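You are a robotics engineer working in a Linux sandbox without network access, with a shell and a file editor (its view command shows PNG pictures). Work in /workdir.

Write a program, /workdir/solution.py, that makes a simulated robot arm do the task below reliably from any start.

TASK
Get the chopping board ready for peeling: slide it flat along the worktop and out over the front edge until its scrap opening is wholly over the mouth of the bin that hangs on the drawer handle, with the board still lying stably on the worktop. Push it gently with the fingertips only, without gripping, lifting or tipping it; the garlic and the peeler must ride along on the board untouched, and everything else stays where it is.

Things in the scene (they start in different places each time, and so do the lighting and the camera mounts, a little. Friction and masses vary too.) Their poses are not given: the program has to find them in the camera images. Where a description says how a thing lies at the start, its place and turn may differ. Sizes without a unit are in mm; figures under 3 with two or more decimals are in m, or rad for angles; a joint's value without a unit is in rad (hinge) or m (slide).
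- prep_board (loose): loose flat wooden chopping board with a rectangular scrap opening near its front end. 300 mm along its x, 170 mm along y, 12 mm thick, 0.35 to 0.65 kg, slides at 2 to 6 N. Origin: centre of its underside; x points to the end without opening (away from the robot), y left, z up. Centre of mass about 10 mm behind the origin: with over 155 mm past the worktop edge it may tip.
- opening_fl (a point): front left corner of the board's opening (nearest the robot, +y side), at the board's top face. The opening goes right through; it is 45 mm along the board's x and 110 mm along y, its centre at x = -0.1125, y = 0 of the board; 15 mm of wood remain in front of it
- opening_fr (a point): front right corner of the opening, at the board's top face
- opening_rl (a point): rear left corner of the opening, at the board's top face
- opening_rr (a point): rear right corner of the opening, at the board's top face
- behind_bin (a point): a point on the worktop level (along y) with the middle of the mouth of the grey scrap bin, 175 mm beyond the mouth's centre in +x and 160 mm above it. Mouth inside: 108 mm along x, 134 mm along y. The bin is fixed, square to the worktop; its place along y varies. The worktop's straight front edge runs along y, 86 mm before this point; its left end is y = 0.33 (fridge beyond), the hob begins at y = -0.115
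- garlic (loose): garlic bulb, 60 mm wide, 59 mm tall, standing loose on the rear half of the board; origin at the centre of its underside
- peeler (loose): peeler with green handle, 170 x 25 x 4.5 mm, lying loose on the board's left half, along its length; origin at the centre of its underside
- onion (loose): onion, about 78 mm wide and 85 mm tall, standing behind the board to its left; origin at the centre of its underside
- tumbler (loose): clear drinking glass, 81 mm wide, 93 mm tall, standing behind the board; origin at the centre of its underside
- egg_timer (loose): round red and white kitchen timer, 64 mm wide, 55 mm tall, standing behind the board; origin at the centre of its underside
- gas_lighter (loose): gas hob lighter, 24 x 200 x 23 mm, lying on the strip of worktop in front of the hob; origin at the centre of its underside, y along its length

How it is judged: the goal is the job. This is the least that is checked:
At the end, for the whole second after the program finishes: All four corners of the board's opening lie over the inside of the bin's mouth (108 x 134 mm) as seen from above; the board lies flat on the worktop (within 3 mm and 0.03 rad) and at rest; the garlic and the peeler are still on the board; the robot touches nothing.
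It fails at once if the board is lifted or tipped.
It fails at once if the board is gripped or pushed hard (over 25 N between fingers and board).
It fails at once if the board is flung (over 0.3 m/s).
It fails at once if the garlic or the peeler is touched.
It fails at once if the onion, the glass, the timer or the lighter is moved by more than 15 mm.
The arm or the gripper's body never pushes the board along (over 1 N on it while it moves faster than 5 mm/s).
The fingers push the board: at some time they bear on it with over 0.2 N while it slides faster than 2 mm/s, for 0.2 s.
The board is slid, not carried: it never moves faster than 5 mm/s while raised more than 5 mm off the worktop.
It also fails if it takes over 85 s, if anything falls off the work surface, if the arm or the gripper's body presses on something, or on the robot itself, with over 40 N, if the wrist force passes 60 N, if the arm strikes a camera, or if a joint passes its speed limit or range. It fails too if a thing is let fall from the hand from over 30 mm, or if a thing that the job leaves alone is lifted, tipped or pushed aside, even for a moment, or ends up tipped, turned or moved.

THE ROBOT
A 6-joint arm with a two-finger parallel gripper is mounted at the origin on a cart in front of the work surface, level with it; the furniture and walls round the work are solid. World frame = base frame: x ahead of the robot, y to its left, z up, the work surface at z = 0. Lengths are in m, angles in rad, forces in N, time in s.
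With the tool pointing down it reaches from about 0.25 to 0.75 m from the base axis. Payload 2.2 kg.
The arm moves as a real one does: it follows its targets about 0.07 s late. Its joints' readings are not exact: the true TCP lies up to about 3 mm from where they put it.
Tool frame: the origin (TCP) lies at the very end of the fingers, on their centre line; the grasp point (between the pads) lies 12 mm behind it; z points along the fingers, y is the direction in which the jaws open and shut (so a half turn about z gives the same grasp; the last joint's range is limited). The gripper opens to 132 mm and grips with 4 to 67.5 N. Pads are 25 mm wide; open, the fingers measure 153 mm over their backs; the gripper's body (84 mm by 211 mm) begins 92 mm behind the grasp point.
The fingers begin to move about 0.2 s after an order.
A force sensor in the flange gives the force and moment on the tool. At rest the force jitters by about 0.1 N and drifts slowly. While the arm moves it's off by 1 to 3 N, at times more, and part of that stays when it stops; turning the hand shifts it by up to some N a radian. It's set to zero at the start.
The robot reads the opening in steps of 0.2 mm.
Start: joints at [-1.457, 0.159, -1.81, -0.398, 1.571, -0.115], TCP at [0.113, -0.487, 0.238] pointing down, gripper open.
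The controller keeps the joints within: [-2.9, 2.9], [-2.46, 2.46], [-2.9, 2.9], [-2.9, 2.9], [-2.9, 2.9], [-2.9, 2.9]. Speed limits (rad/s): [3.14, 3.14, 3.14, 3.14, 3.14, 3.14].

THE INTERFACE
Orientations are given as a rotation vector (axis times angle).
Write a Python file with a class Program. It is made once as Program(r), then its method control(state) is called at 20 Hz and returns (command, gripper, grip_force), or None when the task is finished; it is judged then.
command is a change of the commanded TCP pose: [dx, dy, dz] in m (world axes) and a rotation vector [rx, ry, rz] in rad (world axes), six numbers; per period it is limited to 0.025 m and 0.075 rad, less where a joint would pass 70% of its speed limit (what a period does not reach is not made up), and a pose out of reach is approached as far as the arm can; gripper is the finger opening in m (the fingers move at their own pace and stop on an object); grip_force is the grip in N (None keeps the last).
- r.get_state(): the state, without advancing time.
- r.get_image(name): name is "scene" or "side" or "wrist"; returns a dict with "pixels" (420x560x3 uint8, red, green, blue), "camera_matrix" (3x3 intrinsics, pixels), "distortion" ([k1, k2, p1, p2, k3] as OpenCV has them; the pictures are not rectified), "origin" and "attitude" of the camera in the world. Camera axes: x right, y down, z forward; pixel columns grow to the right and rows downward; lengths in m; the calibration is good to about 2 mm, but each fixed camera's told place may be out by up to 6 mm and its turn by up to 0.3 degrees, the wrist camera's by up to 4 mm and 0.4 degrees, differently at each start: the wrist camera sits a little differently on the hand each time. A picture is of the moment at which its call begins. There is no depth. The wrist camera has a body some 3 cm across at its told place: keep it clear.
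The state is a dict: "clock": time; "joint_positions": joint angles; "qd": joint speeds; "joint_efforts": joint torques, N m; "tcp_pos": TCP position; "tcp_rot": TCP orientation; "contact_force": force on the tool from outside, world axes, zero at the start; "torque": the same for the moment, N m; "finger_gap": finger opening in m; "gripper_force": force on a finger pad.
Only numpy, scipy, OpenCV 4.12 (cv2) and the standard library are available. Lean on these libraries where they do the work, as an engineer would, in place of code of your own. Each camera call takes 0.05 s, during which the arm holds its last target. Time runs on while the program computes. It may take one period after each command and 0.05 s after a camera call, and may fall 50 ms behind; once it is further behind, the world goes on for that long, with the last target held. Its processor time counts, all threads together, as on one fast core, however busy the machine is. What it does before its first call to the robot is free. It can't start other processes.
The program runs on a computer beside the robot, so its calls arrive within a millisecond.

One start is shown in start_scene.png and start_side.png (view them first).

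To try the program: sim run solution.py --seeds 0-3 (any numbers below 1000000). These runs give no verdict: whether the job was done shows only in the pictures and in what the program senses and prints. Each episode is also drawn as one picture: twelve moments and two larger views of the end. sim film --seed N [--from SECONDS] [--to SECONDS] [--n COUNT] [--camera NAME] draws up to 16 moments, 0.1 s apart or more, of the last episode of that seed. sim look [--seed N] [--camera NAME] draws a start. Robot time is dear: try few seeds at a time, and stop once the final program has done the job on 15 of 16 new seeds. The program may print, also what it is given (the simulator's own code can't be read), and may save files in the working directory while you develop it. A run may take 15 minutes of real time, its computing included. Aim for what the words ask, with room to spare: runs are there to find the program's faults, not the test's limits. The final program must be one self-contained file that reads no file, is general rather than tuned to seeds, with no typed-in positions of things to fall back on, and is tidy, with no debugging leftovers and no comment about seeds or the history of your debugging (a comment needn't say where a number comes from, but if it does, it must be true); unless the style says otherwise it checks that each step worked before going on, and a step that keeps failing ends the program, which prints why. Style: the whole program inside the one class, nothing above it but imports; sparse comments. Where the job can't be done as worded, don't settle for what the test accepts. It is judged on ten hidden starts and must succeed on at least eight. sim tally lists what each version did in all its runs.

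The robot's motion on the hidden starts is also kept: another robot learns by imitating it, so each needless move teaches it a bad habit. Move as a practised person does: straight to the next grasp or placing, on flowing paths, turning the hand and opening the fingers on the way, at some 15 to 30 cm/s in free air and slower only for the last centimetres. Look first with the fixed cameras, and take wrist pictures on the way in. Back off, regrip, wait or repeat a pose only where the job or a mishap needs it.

View /workdir/start_scene.png

View /workdir/start_side.png

```bash
cd /workdir; ls -la; sim --help; nproc; python3 -c "import matplotlib; print('mpl')"
```

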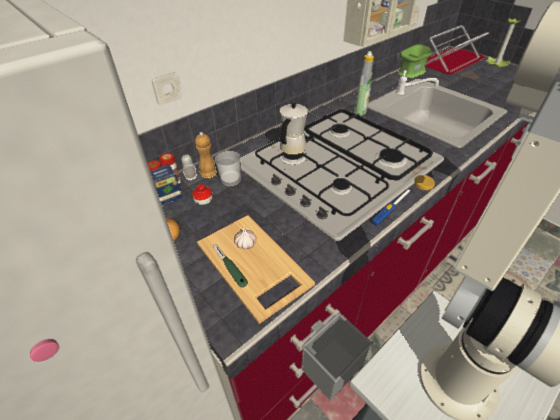

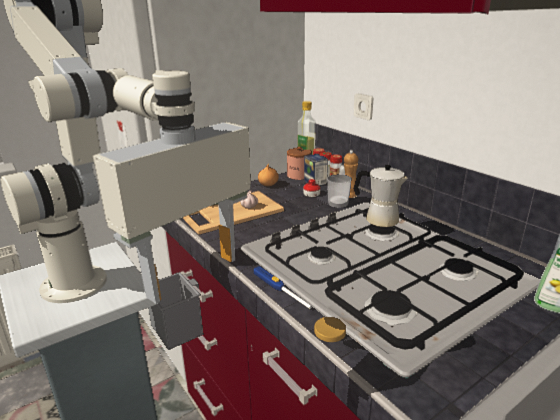

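```text
total 728
drwxr-xr-x  3 agent agent   4096 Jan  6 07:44 .
drwxr-xr-x 23 root  root    4096 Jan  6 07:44 ..
drwxr-xr-x  2 agent agent   4096 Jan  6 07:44 pics
-rw-r--r--  1 agent agent 368887 Jan  1  1970 start_scene.png
-rw-r--r--  1 agent agent 359341 Jan  1  1970 start_side.png
usage: sim [-h] {run,look,film,tally} ...

positional arguments:
  {run,look,film,tally}

options:
  -h, --help            show this help message and exit
4
Traceback (most recent call last):
  File "<string>", line 1, in <module>
    import matplotlib; print('mpl')
    ^^^^^^^^^^^^^^^^^
ModuleNotFoundError: No module named 'matplotlib'
```

```bash
cd /workdir; sim run --help; sim look --help; sim film --help; mkdir -p data; cat > grab.py <<'E'
import numpy as np, cv2, pickle, os, glob
class Program:
    def __init__(s, r):
        s.r=r
    def control(s, st):
        d={n:s.r.get_image(n) for n in ("scene","side","wrist")}
        d['state']=st
        k=int(abs(d['scene']['origin'][0])*1e7)
        pickle.dump(d,open(f'/workdir/data/g{k}.pkl','wb'))
        print(k)
        np.set_printoptions(precision=4,suppress=True)
        for n in ("scene","side","wrist"):
            print(n,{a:np.array(b) for a,b in d[n].items() if a!='pixels'})
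        print(st)
        return None
E
sim run grab.py --seeds 0-7; ls data pics
```

```text
usage: sim run [-h] [--seeds SEEDS] [--film] program

positional arguments:
  program

options:
  -h, --help     show this help message and exit
  --seeds SEEDS
  --film
usage: sim look [-h] [--seed SEED] [--camera CAMERA]

options:
  -h, --help       show this help message and exit
  --seed SEED
  --camera CAMERA
usage: sim film [-h] [--seed SEED] [--from START] [--to STOP] [--n N]
                [--camera CAMERA]

options:
  -h, --help       show this help message and exit
  --seed SEED
  --from START
  --to STOP
  --n N
  --camera CAMERA
seed 0: ran (1.45 s)
  peaks (forces smoothed over 0.04 s; joint_speed as a share of its limit): {'wrist_N': 0.17, 'joint_speed': 0.0}
  printed:
    389966
    scene {'camera_matrix': array([[347.6336,   0.    , 280.4115],
           [  0.    , 347.6336, 199.5756],
           [  0.    ,   0.    ,   1.    ]]), 'distortion': array([-0.0269,  0.    ,  0.    ,  0.    ,  0.    ]), 'origin': array([0.039 , 0.4185, 0.7273]), 'attitude': array([-1.0403,  2.4019, -1.0146])}
    side {'camera_matrix': array([[435.4749,   0.    , 280.4518],
           [  0.    , 435.4749, 208.2333],
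           [  0.    ,   0.    ,   1.    ]]), 'distortion': array([0.0121, 0.    , 0.    , 0.    , 0.    ]), 'origin': array([-0.1093, -1.0063,  0.6137]), 'attitude': array([-1.932 ,  0.6626, -0.3869])}
    wrist {'camera_matrix': array([[292.7579,   0.    , 275.091 ],
           [  0.    , 292.7579, 205.7114],
           [  0.    ,   0.    ,   1.    ]]), 'distortion': array([0.0131, 0.    , 0.    , 0.    , 0.    ]), 'origin': array([ 0.153 , -0.5505,  0.4355]), 'attitude': array([ 0.3515, -3.0753, -0.3514])}
    {'clock': 0.0, 'joint_positions': array([-1.4566,  0.1595, -1.8106, -0.3971,  1.5708, -0.1146]), 'qd': array([ 0.0006, -0.0004, -0.0014, -0.0007, -0.0012, -0.0003]), 'joint_efforts': array([  0.0152, -22.8262,  16.4077,  -2.9963,  -0.0021,   0.0087]), 'tcp_pos': array([ 0.1133, -0.4865,  0.2376]), 'tcp_rot': array([-2.4593,  1.9524,  0.0024]), 'contact_force': array([0., 0., 0.]), 'torque': array([-0.0001, -0.0012,  0.0007]), 'gripper_force': 0.0, 'finger_gap': 0.132432}
seed 1: ran (1.45 s)
  peaks (forces smoothed over 0.04 s; joint_speed as a share of its limit): {'wrist_N': 0.17, 'joint_speed': 0.0}
  printed:
    551677
    scene {'camera_matrix': array([[347.6336,   0.    , 280.4115],
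           [  0.    , 347.6336, 199.5756],
           [  0.    ,   0.    ,   1.    ]]), 'distortion': array([-0.0269,  0.    ,  0.    ,  0.    ,  0.    ]), 'origin': array([0.0552, 0.4368, 0.73  ]), 'attitude': array([-1.1079,  2.3638, -1.0126])}
    side {'camera_matrix': array([[435.4749,   0.    , 280.4518],
           [  0.    , 435.4749, 208.2333],
           [  0.    ,   0.    ,   1.    ]]), 'distortion': array([0.0121, 0.    , 0.    , 0.    , 0.    ]), 'origin': array([-0.0917, -1.0013,  0.6369]), 'attitude': array([-1.9707,  0.6563, -0.3841])}
    wrist {'camera_matrix': array([[292.7579,   0.    , 275.091 ],
           [  0.    , 292.7579, 205.7114],
           [  0.    ,   0.    ,   1.    ]]), 'distortion': array([0.0131, 0.    , 0.    , 0.    , 0.    ]), 'origin': array([ 0.153 , -0.5505,  0.4355]), 'attitude': array([ 0.3515, -3.0753, -0.3514])}
    {'clock': 0.0, 'joint_positions': array([-1.4566,  0.1595, -1.8106, -0.3971,  1.5708, -0.1146]), 'qd': array([-0.0003,  0.0002, -0.0012, -0.0002,  0.0014,  0.0008]), 'joint_efforts': array([  0.0199, -22.8547,  16.4184,  -2.9931,   0.022 ,   0.0203]), 'tcp_pos': array([ 0.1133, -0.4865,  0.2376]), 'tcp_rot': array([-2.4593,  1.9524,  0.0024]), 'contact_force': array([0., 0., 0.]), 'torque': array([0.0139, 0.0093, 0.0052]), 'gripper_force': 0.0, 'finger_gap': 0.132432}
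seed 2: ran (1.45 s)
  peaks (forces smoothed over 0.04 s; joint_speed as a share of its limit): {'wrist_N': 0.17, 'joint_speed': 0.0}
  printed:
    343316
    scene {'camera_matrix': array([[347.6336,   0.    , 280.4115],
           [  0.    , 347.6336, 199.5756],
           [  0.    ,   0.    ,   1.    ]]), 'distortion': array([-0.0269,  0.    ,  0.    ,  0.    ,  0.    ]), 'origin': array([0.0343, 0.4182, 0.7359]), 'attitude': array([-1.0989,  2.3801, -1.0153])}
    side {'camera_matrix': array([[435.4749,   0.    , 280.4518],
           [  0.    , 435.4749, 208.2333],
           [  0.    ,   0.    ,   1.    ]]), 'distortion': array([0.0121, 0.    , 0.    , 0.    , 0.    ]), 'origin': array([-0.0866, -1.0063,  0.632 ]), 'attitude': array([-1.9332,  0.6405, -0.3801])}
    wrist {'camera_matrix': array([[292.7579,   0.    , 275.091 ],
           [  0.    , 292.7579, 205.7114],
           [  0.    ,   0.    ,   1.    ]]), 'distortion': array([0.0131, 0.    , 0.    , 0.    , 0.    ]), 'origin': array([ 0.153 , -0.5505,  0.4355]), 'attitude': array([ 0.3515, -3.0753, -0.3514])}
    {'clock': 0.0, 'joint_positions': array([-1.4566,  0.1595, -1.8106, -0.3971,  1.5708, -0.1146]), 'qd': array([-0.0005, -0.0006,  0.0008,  0.0003,  0.0007, -0.0013]), 'joint_efforts': array([  0.0152, -22.8739,  16.4068,  -2.9968,  -0.0001,  -0.0157]), 'tcp_pos': array([ 0.1133, -0.4865,  0.2376]), 'tcp_rot': array([-2.4593,  1.9524,  0.0024]), 'contact_force': array([0., 0., 0.]), 'torque': array([-0.0002,  0.002 ,  0.0015]), 'gripper_force': 0.0, 'finger_gap': 0.132432}
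seed 3: ran (1.45 s)
  peaks (forces smoothed over 0.04 s; joint_speed as a share of its limit): {'wrist_N': 0.17, 'joint_speed': 0.0}
  printed:
    438846
    scene {'camera_matrix': array([[347.6336,   0.    , 280.4115],
           [  0.    , 347.6336, 199.5756],
           [  0.    ,   0.    ,   1.    ]]), 'distortion': array([-0.0269,  0.    ,  0.    ,  0.    ,  0.    ]), 'origin': array([0.0439, 0.4298, 0.7402]), 'attitude': array([-1.1403,  2.3637, -1.0212])}
    side {'camera_matrix': array([[435.4749,   0.    , 280.4518],
           [  0.    , 435.4749, 208.2333],
           [  0.    ,   0.    ,   1.    ]]), 'distortion': array([0.0121, 0.    , 0.    , 0.    , 0.    ]), 'origin': array([-0.1097, -1.0088,  0.6287]), 'attitude': array([-1.9648,  0.6109, -0.417 ])}
    wrist {'camera_matrix': array([[292.7579,   0.    , 275.091 ],
           [  0.    , 292.7579, 205.7114],
           [  0.    ,   0.    ,   1.    ]]), 'distortion': array([0.0131, 0.    , 0.    , 0.    , 0.    ]), 'origin': array([ 0.153 , -0.5505,  0.4355]), 'attitude': array([ 0.3515, -3.0753, -0.3514])}
    {'clock': 0.0, 'joint_positions': array([-1.4566,  0.1595, -1.8106, -0.3971,  1.5708, -0.1146]), 'qd': array([-0.0007,  0.0007,  0.0001,  0.0006, -0.0003, -0.001 ]), 'joint_efforts': array([ -0.003 , -22.9062,  16.4019,  -2.9723,   0.0102,  -0.0031]), 'tcp_pos': array([ 0.1133, -0.4865,  0.2376]), 'tcp_rot': array([-2.4593,  1.9524,  0.0024]), 'contact_force': array([0., 0., 0.]), 'torque': array([-0.0109,  0.0017,  0.0083]), 'gripper_force': 0.0, 'finger_gap': 0.132432}
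seed 4: ran (1.45 s)
  peaks (forces smoothed over 0.04 s; joint_speed as a share of its limit): {'wrist_N': 0.17, 'joint_speed': 0.0}
  printed:
    503727
    scene {'camera_matrix': array([[347.6336,   0.    , 280.4115],
           [  0.    , 347.6336, 199.5756],
           [  0.    ,   0.    ,   1.    ]]), 'distortion': array([-0.0269,  0.    ,  0.    ,  0.    ,  0.    ]), 'origin': array([0.0504, 0.4406, 0.7516]), 'attitude': array([-1.0988,  2.391 , -1.0157])}
    side {'camera_matrix': array([[435.4749,   0.    , 280.4518],
           [  0.    , 435.4749, 208.2333],
           [  0.    ,   0.    ,   1.    ]]), 'distortion': array([0.0121, 0.    , 0.    , 0.    , 0.    ]), 'origin': array([-0.1027, -1.    ,  0.6375]), 'attitude': array([-1.9559,  0.6337, -0.4192])}
    wrist {'camera_matrix': array([[292.7579,   0.    , 275.091 ],
           [  0.    , 292.7579, 205.7114],
           [  0.    ,   0.    ,   1.    ]]), 'distortion': array([0.0131, 0.    , 0.    , 0.    , 0.    ]), 'origin': array([ 0.153 , -0.5505,  0.4355]), 'attitude': array([ 0.3515, -3.0753, -0.3514])}
    {'clock': 0.0, 'joint_positions': array([-1.4566,  0.1595, -1.8106, -0.3971,  1.5708, -0.1146]), 'qd': array([-0.0002,  0.0003, -0.0004, -0.0008, -0.0007, -0.    ]), 'joint_efforts': array([  0.0114, -22.8908,  16.4018,  -2.9881,  -0.0196,  -0.0119]), 'tcp_pos': array([ 0.1133, -0.4865,  0.2376]), 'tcp_rot': array([-2.4593,  1.9524,  0.0024]), 'contact_force': array([0., 0., 0.]), 'torque': array([ 0.0019, -0.0036,  0.017 ]), 'gripper_force': 0.0, 'finger_gap': 0.132432}
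seed 5: ran (1.45 s)
  peaks (forces smoothed over 0.04 s; joint_speed as a share of its limit): {'wrist_N': 0.17, 'joint_speed': 0.0}
  printed:
    458993
    scene {'camera_matrix': array([[347.6336,   0.    , 280.4115],
           [  0.    , 347.6336, 199.5756],
           [  0.    ,   0.    ,   1.    ]]), 'distortion': array([-0.0269,  0.    ,  0.    ,  0.    ,  0.    ]), 'origin': array([0.0459, 0.4461, 0.7286]), 'attitude': array([-1.0866,  2.3435, -1.0456])}
    side {'camera_matrix': array([[435.4749,   0.    , 280.4518],
           [  0.    , 435.4749, 208.2333],
           [  0.    ,   0.    ,   1.    ]]), 'distortion': array([0.0121, 0.    , 0.    , 0.    , 0.    ]), 'origin': array([-0.0807, -1.0115,  0.6228]), 'attitude': array([-1.9459,  0.6239, -0.3637])}
    wrist {'camera_matrix': array([[292.7579,   0.    , 275.091 ],
           [  0.    , 292.7579, 205.7114],
           [  0.    ,   0.    ,   1.    ]]), 'distortion': array([0.0131, 0.    , 0.    , 0.    , 0.    ]), 'origin': array([ 0.153 , -0.5505,  0.4355]), 'attitude': array([ 0.3515, -3.0753, -0.3514])}
    {'clock': 0.0, 'joint_positions': array([-1.4566,  0.1595, -1.8106, -0.3971,  1.5708, -0.1146]), 'qd': array([ 0.0003,  0.0014, -0.0007, -0.0014,  0.0003, -0.0004]), 'joint_efforts': array([  0.0136, -22.9307,  16.38  ,  -2.9781,  -0.0254,   0.0101]), 'tcp_pos': array([ 0.1133, -0.4865,  0.2376]), 'tcp_rot': array([-2.4593,  1.9524,  0.0023]), 'contact_force': array([0., 0., 0.]), 'torque': array([-0.0163, -0.0057, -0.0014]), 'gripper_force': 0.0, 'finger_gap': 0.132432}
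seed 6: ran (1.45 s)
  peaks (forces smoothed over 0.04 s; joint_speed as a share of its limit): {'wrist_N': 0.17, 'joint_speed': 0.0}
  printed:
    567228
    scene {'camera_matrix': array([[347.6336,   0.    , 280.4115],
           [  0.    , 347.6336, 199.5756],
           [  0.    ,   0.    ,   1.    ]]), 'distortion': array([-0.0269,  0.    ,  0.    ,  0.    ,  0.    ]), 'origin': array([0.0567, 0.4463, 0.7527]), 'attitude': array([-1.0566,  2.3877, -1.0186])}
    side {'camera_matrix': array([[435.4749,   0.    , 280.4518],
           [  0.    , 435.4749, 208.2333],
           [  0.    ,   0.    ,   1.    ]]), 'distortion': array([0.0121, 0.    , 0.    , 0.    , 0.    ]), 'origin': array([-0.1064, -1.0113,  0.6379]), 'attitude': array([-1.956 ,  0.624 , -0.3949])}
    wrist {'camera_matrix': array([[292.7579,   0.    , 275.091 ],
           [  0.    , 292.7579, 205.7114],
           [  0.    ,   0.    ,   1.    ]]), 'distortion': array([0.0131, 0.    , 0.    , 0.    , 0.    ]), 'origin': array([ 0.153 , -0.5505,  0.4355]), 'attitude': array([ 0.3515, -3.0753, -0.3514])}
    {'clock': 0.0, 'joint_positions': array([-1.4566,  0.1595, -1.8106, -0.3971,  1.5708, -0.1146]), 'qd': array([-0.0008,  0.0012,  0.0001, -0.0009, -0.0005,  0.0001]), 'joint_efforts': array([  0.0047, -22.8931,  16.4054,  -2.9677,   0.0207,   0.0097]), 'tcp_pos': array([ 0.1133, -0.4865,  0.2376]), 'tcp_rot': array([-2.4593,  1.9524,  0.0024]), 'contact_force': array([0., 0., 0.]), 'torque': array([ 0.002 , -0.0109,  0.0075]), 'gripper_force': 0.0, 'finger_gap': 0.132432}
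seed 7: ran (1.45 s)
  peaks (forces smoothed over 0.04 s; joint_speed as a share of its limit): {'wrist_N': 0.17, 'joint_speed': 0.0}
  printed:
    250662
    scene {'camera_matrix': array([[347.6336,   0.    , 280.4115],
           [  0.    , 347.6336, 199.5756],
           [  0.    ,   0.    ,   1.    ]]), 'distortion': array([-0.0269,  0.    ,  0.    ,  0.    ,  0.    ]), 'origin': array([0.0251, 0.4251, 0.7243]), 'attitude': array([-1.0794,  2.3414, -1.0522])}
    side {'camera_matrix': array([[435.4749,   0.    , 280.4518],
           [  0.    , 435.4749, 208.2333],
           [  0.    ,   0.    ,   1.    ]]), 'distortion': array([0.0121, 0.    , 0.    , 0.    , 0.    ]), 'origin': array([-0.1075, -1.0253,  0.608 ]), 'attitude': array([-1.9402,  0.6001, -0.4092])}
    wrist {'camera_matrix': array([[292.7579,   0.    , 275.091 ],
           [  0.    , 292.7579, 205.7114],
           [  0.    ,   0.    ,   1.    ]]), 'distortion': array([0.0131, 0.    , 0.    , 0.    , 0.    ]), 'origin': array([ 0.153 , -0.5505,  0.4355]), 'attitude': array([ 0.3515, -3.0753, -0.3514])}
    {'clock': 0.0, 'joint_positions': array([-1.4566,  0.1595, -1.8106, -0.3971,  1.5708, -0.1146]), 'qd': array([-0.0006,  0.0001,  0.    , -0.0001,  0.001 , -0.0011]), 'joint_efforts': array([  0.0109, -22.8686,  16.3877,  -2.9469,  -0.0168,  -0.0303]), 'tcp_pos': array([ 0.1133, -0.4865,  0.2376]), 'tcp_rot': array([-2.4593,  1.9524,  0.0024]), 'contact_force': array([0., 0., 0.]), 'torque': array([ 0.0129, -0.0045, -0.0119]), 'gripper_force': 0.0, 'finger_gap': 0.132432}
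8 run
data:
g250662.pkl
g343316.pkl
g389966.pkl
g438846.pkl
g458993.pkl
g503727.pkl
g551677.pkl
g567228.pkl

pics:
```

```bash
cd /workdir; i=0; for k in 389966 551677 343316 438846 503727 458993 567228 250662; do mv data/g$k.pkl data/s$i.pkl; i=$((i+1)); done
cat > v.py <<'E'
import numpy as np, cv2, pickle
from scipy.spatial.transform import Rotation as R
def proj(c,P):
    Rm=R.from_rotvec(c['attitude']).as_matrix()
    q=(np.asarray(P,float).reshape(-1,3)-c['origin'])@Rm
    return cv2.projectPoints(q,np.zeros(3),np.zeros(3),np.array(c['camera_matrix']),np.array(c['distortion']))[0].reshape(-1,2)
def ortho(c,z,x0=0.15,x1=0.9,y0=-0.15,y1=0.4,res=0.001):
    xs=np.arange(x1,x0,-res);ys=np.arange(y1,y0,-res)
    X,Y=np.meshgrid(xs,ys,indexing='ij')
    uv=proj(c,np.stack([X,Y,X*0+z],-1)).reshape(X.shape+(2,)).astype(np.float32)
    return cv2.remap(c['pixels'],uv[...,0],uv[...,1],cv2.INTER_CUBIC)
if __name__=='__main__':
    D=[pickle.load(open(f'data/s{i}.pkl','rb')) for i in range(8)]
    t=[cv2.resize(d['scene']['pixels'][150:420,140:410],None,fx=1.8,fy=1.8,interpolation=cv2.INTER_CUBIC) for d in D]
    cv2.imwrite('a.png',np.vstack([np.hstack(t[:4]),np.hstack(t[4:])])[...,::-1])
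    t=[cv2.resize(d['side']['pixels'][130:400,100:370],None,fx=1.8,fy=1.8,interpolation=cv2.INTER_CUBIC) for d in D]
    cv2.imwrite('b.png',np.vstack([np.hstack(t[:4]),np.hstack(t[4:])])[...,::-1])
    t=[ortho(d['scene'],0.012,y0=-0.1) for d in D]
    cv2.imwrite('c.png',np.vstack([np.hstack(t[:4]),np.hstack(t[4:])])[...,::-1])
    cv2.imwrite('d.png',D[0]['wrist']['pixels'][...,::-1])
E
python3 v.py
```

View /workdir/a.png

View /workdir/b.png

View /workdir/c.png

View /workdir/d.png

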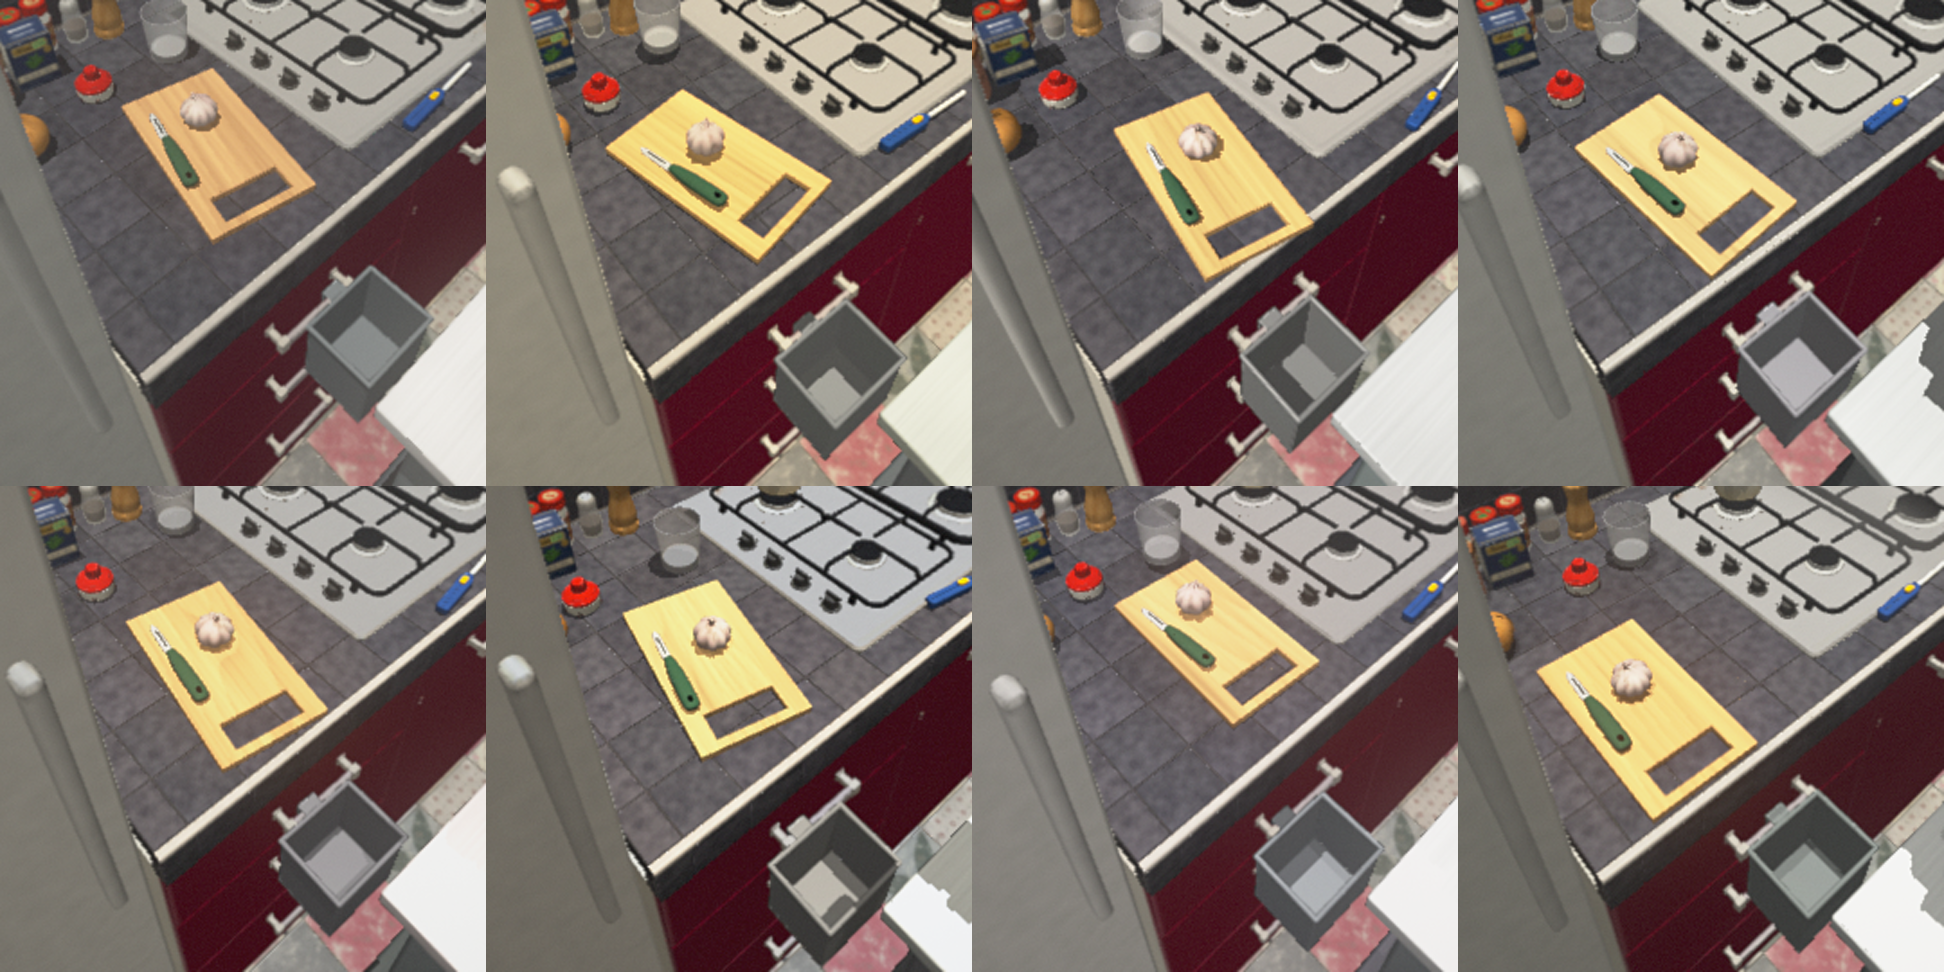

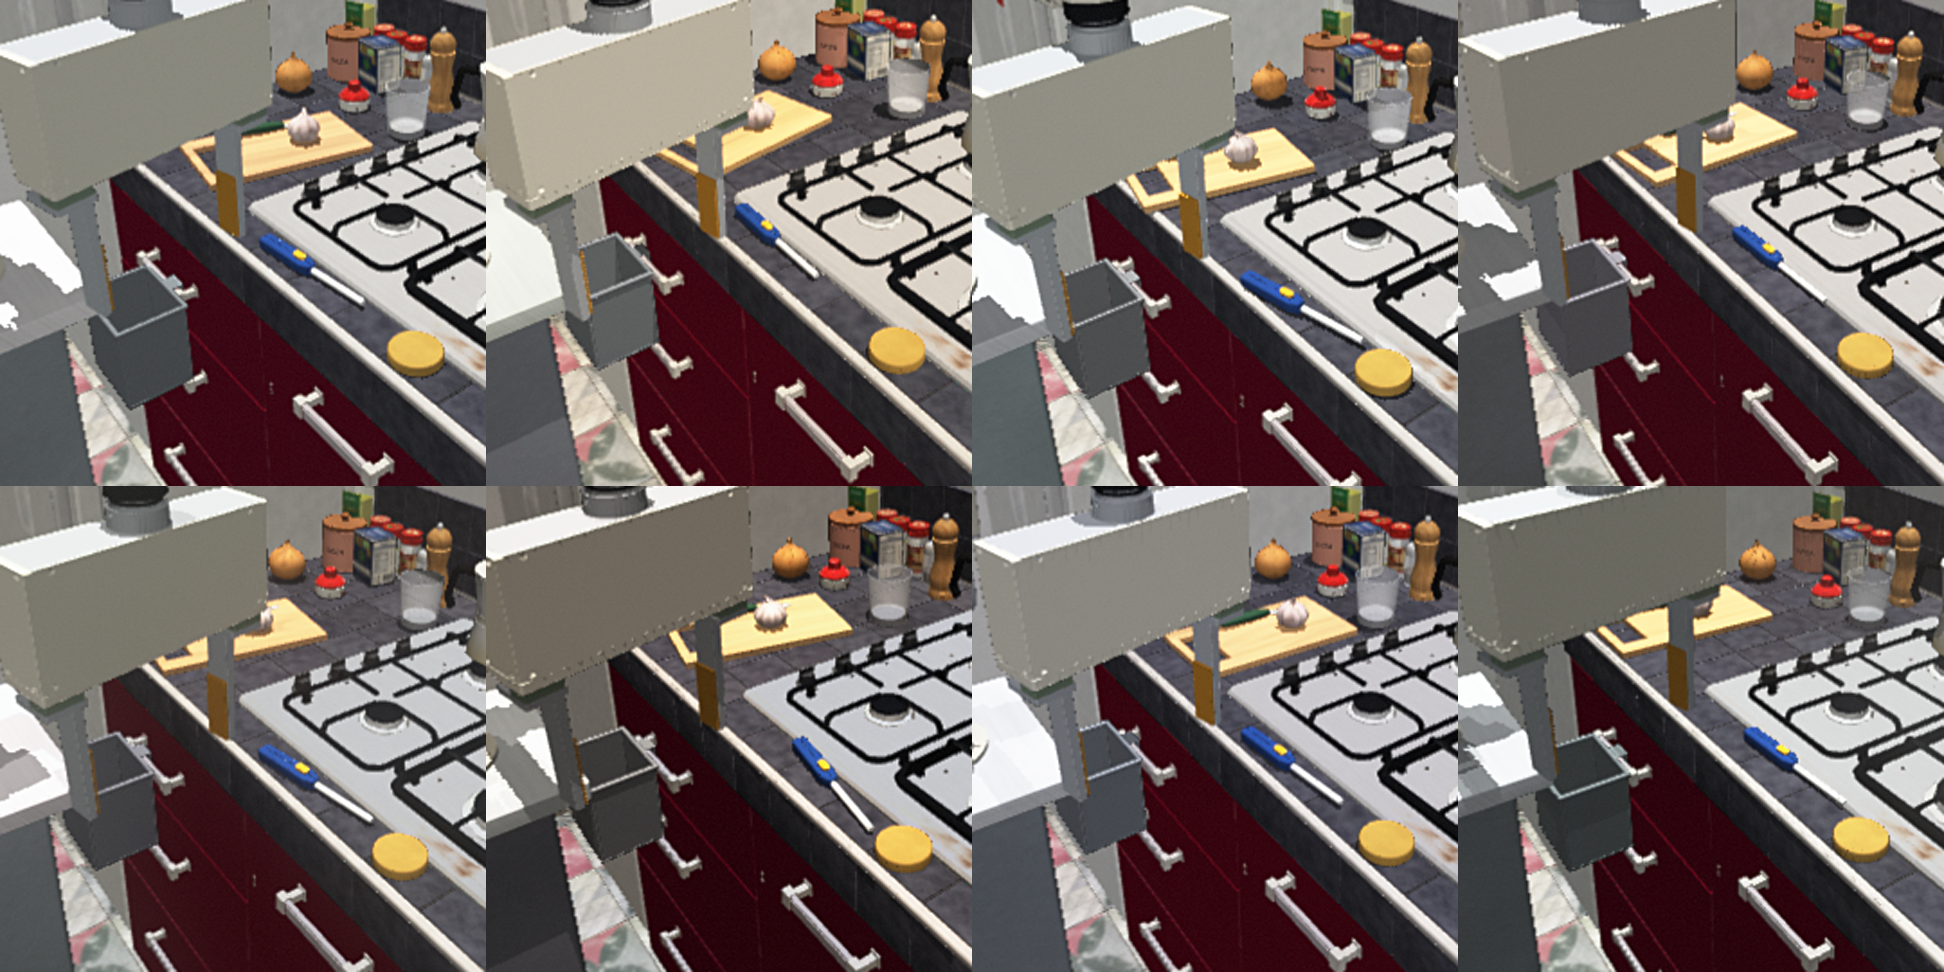

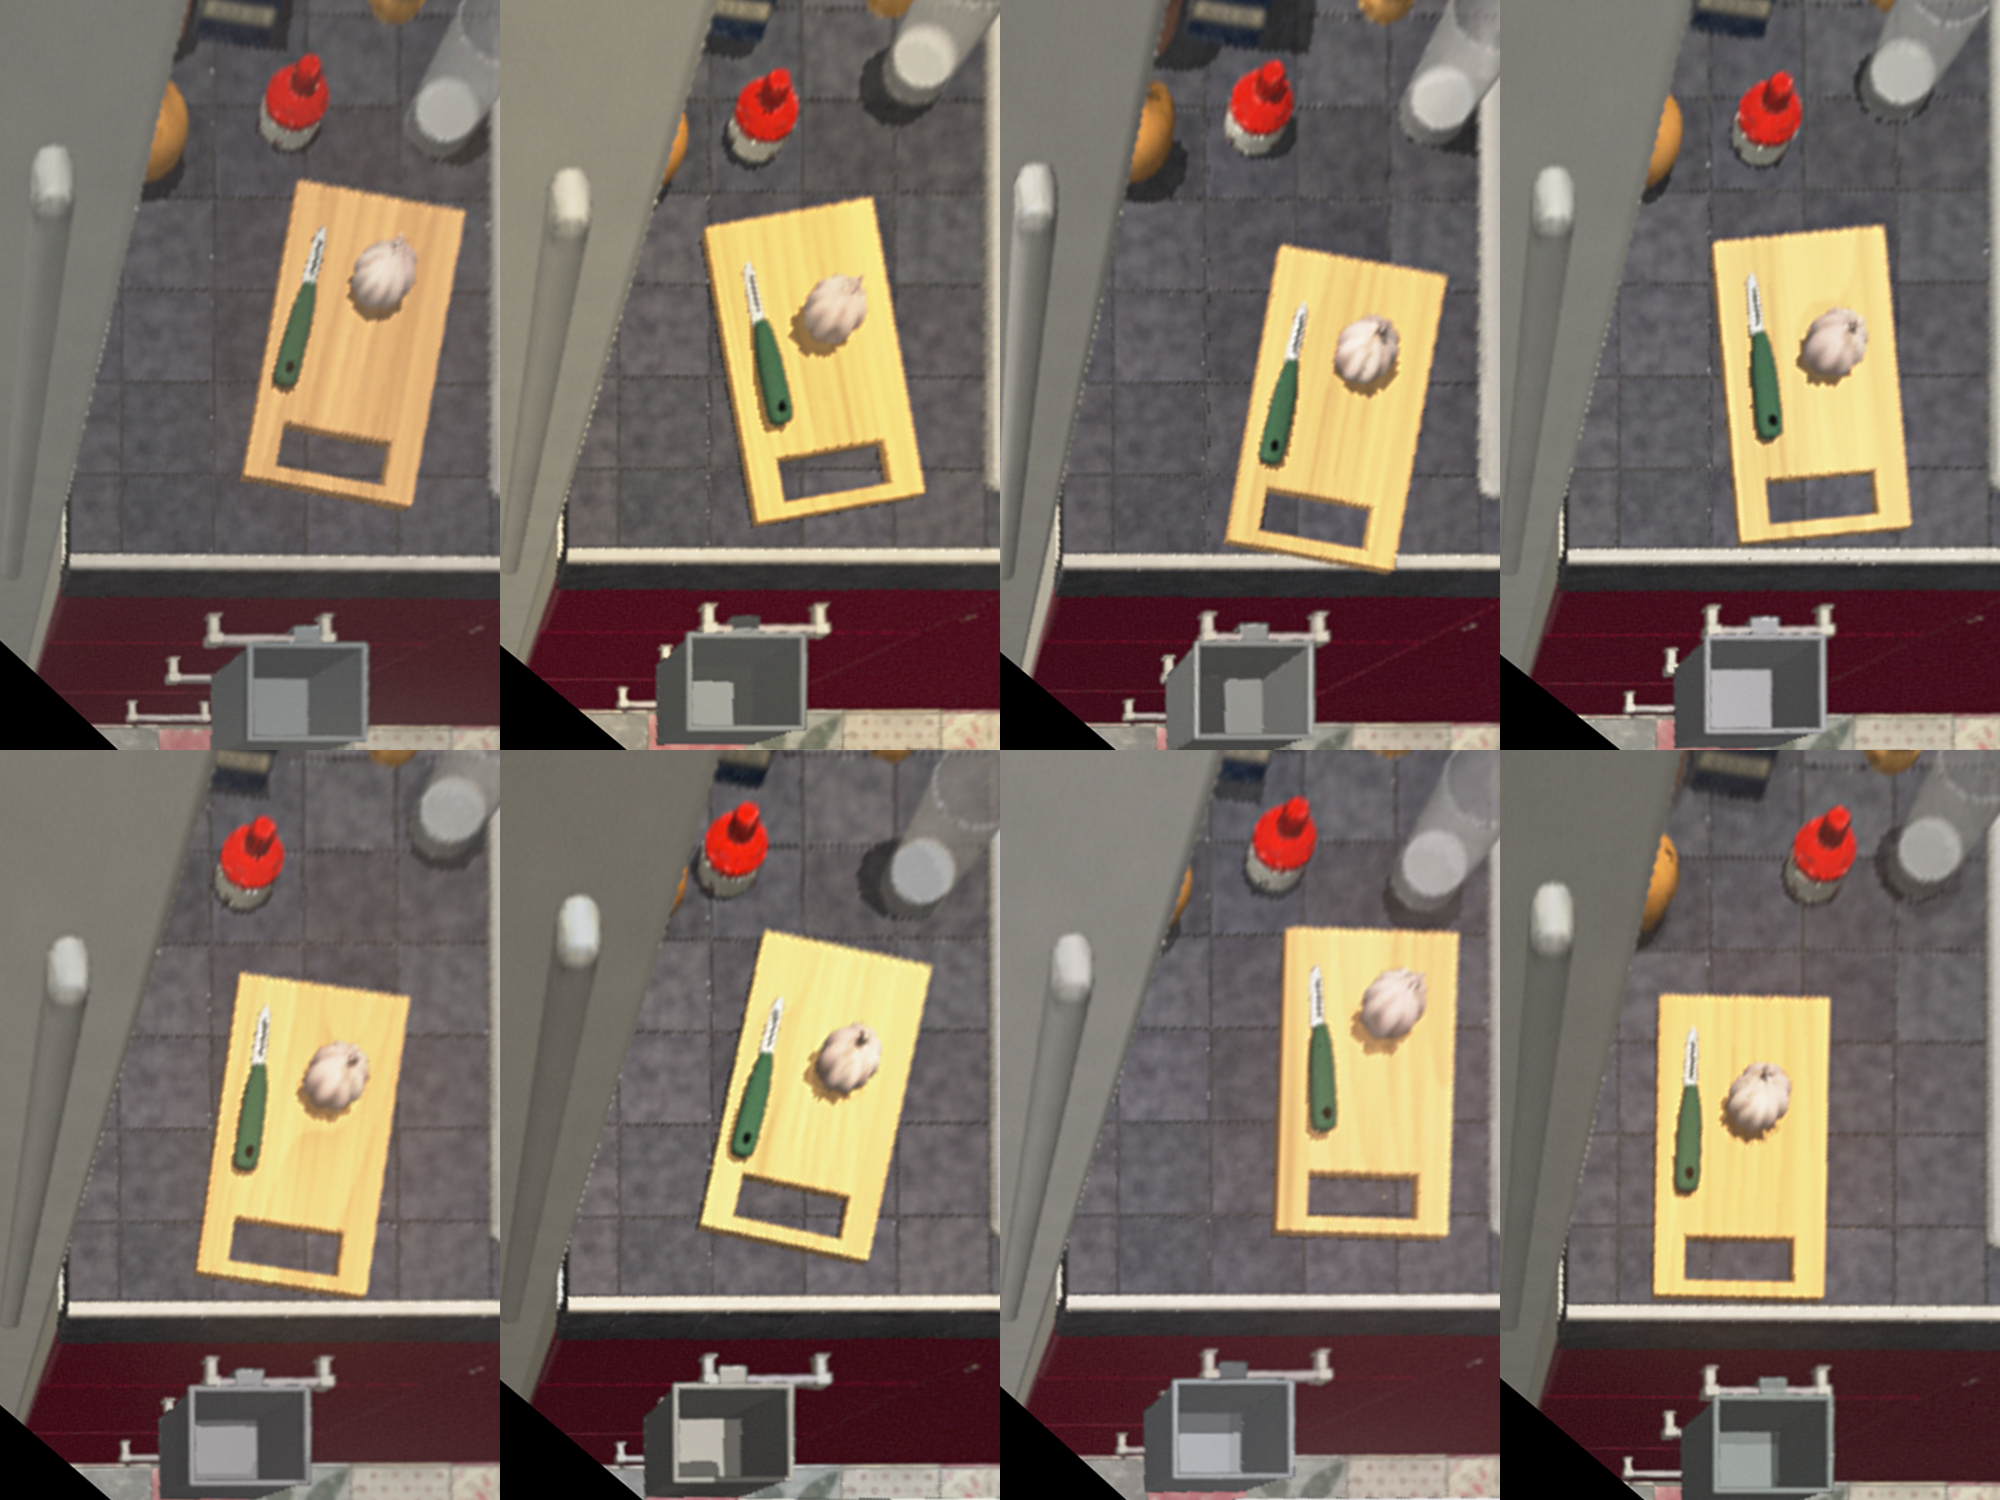

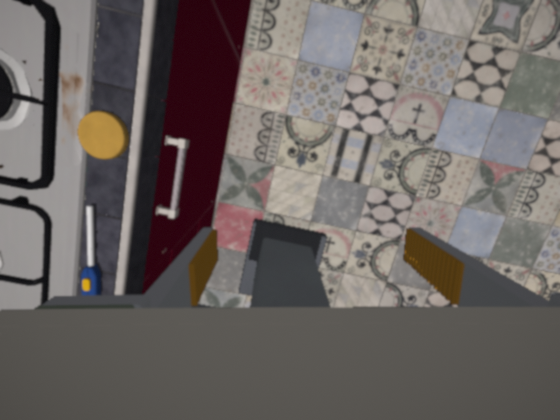

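```bash
cd /workdir; cat > v2.py <<'E'
from v import *
D=[pickle.load(open(f'data/s{i}.pkl','rb')) for i in range(8)]
t=[ortho(d['scene'],-0.16,0.13,0.37,-0.08,0.2,0.0006) for d in D]
cv2.imwrite('a.png',np.vstack([np.hstack(t[:4]),np.hstack(t[4:])])[...,::-1])
t=[]
for d in D:
    c=d['wrist'];s=d['state'];Rt=R.from_rotvec(s['tcp_rot']).as_matrix()
    g=s['finger_gap']/2
    im=cv2.resize(c['pixels'][210:320,140:500],None,fx=2.7,fy=2.7,interpolation=cv2.INTER_CUBIC)
    P=np.array([[x,sy*y,z] for x in(-.0125,.0125) for y in (g,g+.0105) for sy in(-1,1) for z in (0,)])
    for u in proj(c,P@Rt.T+s['tcp_pos']):
        cv2.circle(im,tuple(((u-[140,210]+.5)*2.7-.5).round().astype(int)),2,(0,255,0),-1)
    t.append(im)
print(Rt.T@(c['origin']-s['tcp_pos']), Rt.T@R.from_rotvec(c['attitude']).as_matrix())
cv2.imwrite('b.png',np.hstack([np.vstack(t[:4]),np.vstack(t[4:])])[...,::-1])
E
python3 v2.py
```

View /workdir/a.png

View /workdir/b.png

```text
[ 0.07095743 -0.02420047 -0.1980568 ] [[-1.15545935e-03 -9.74681454e-01 -2.23595010e-01]
 [ 9.99998980e-01 -1.31391812e-03  5.59911677e-04]
 [-8.39521064e-04 -2.23594135e-01  9.74681978e-01]]
```

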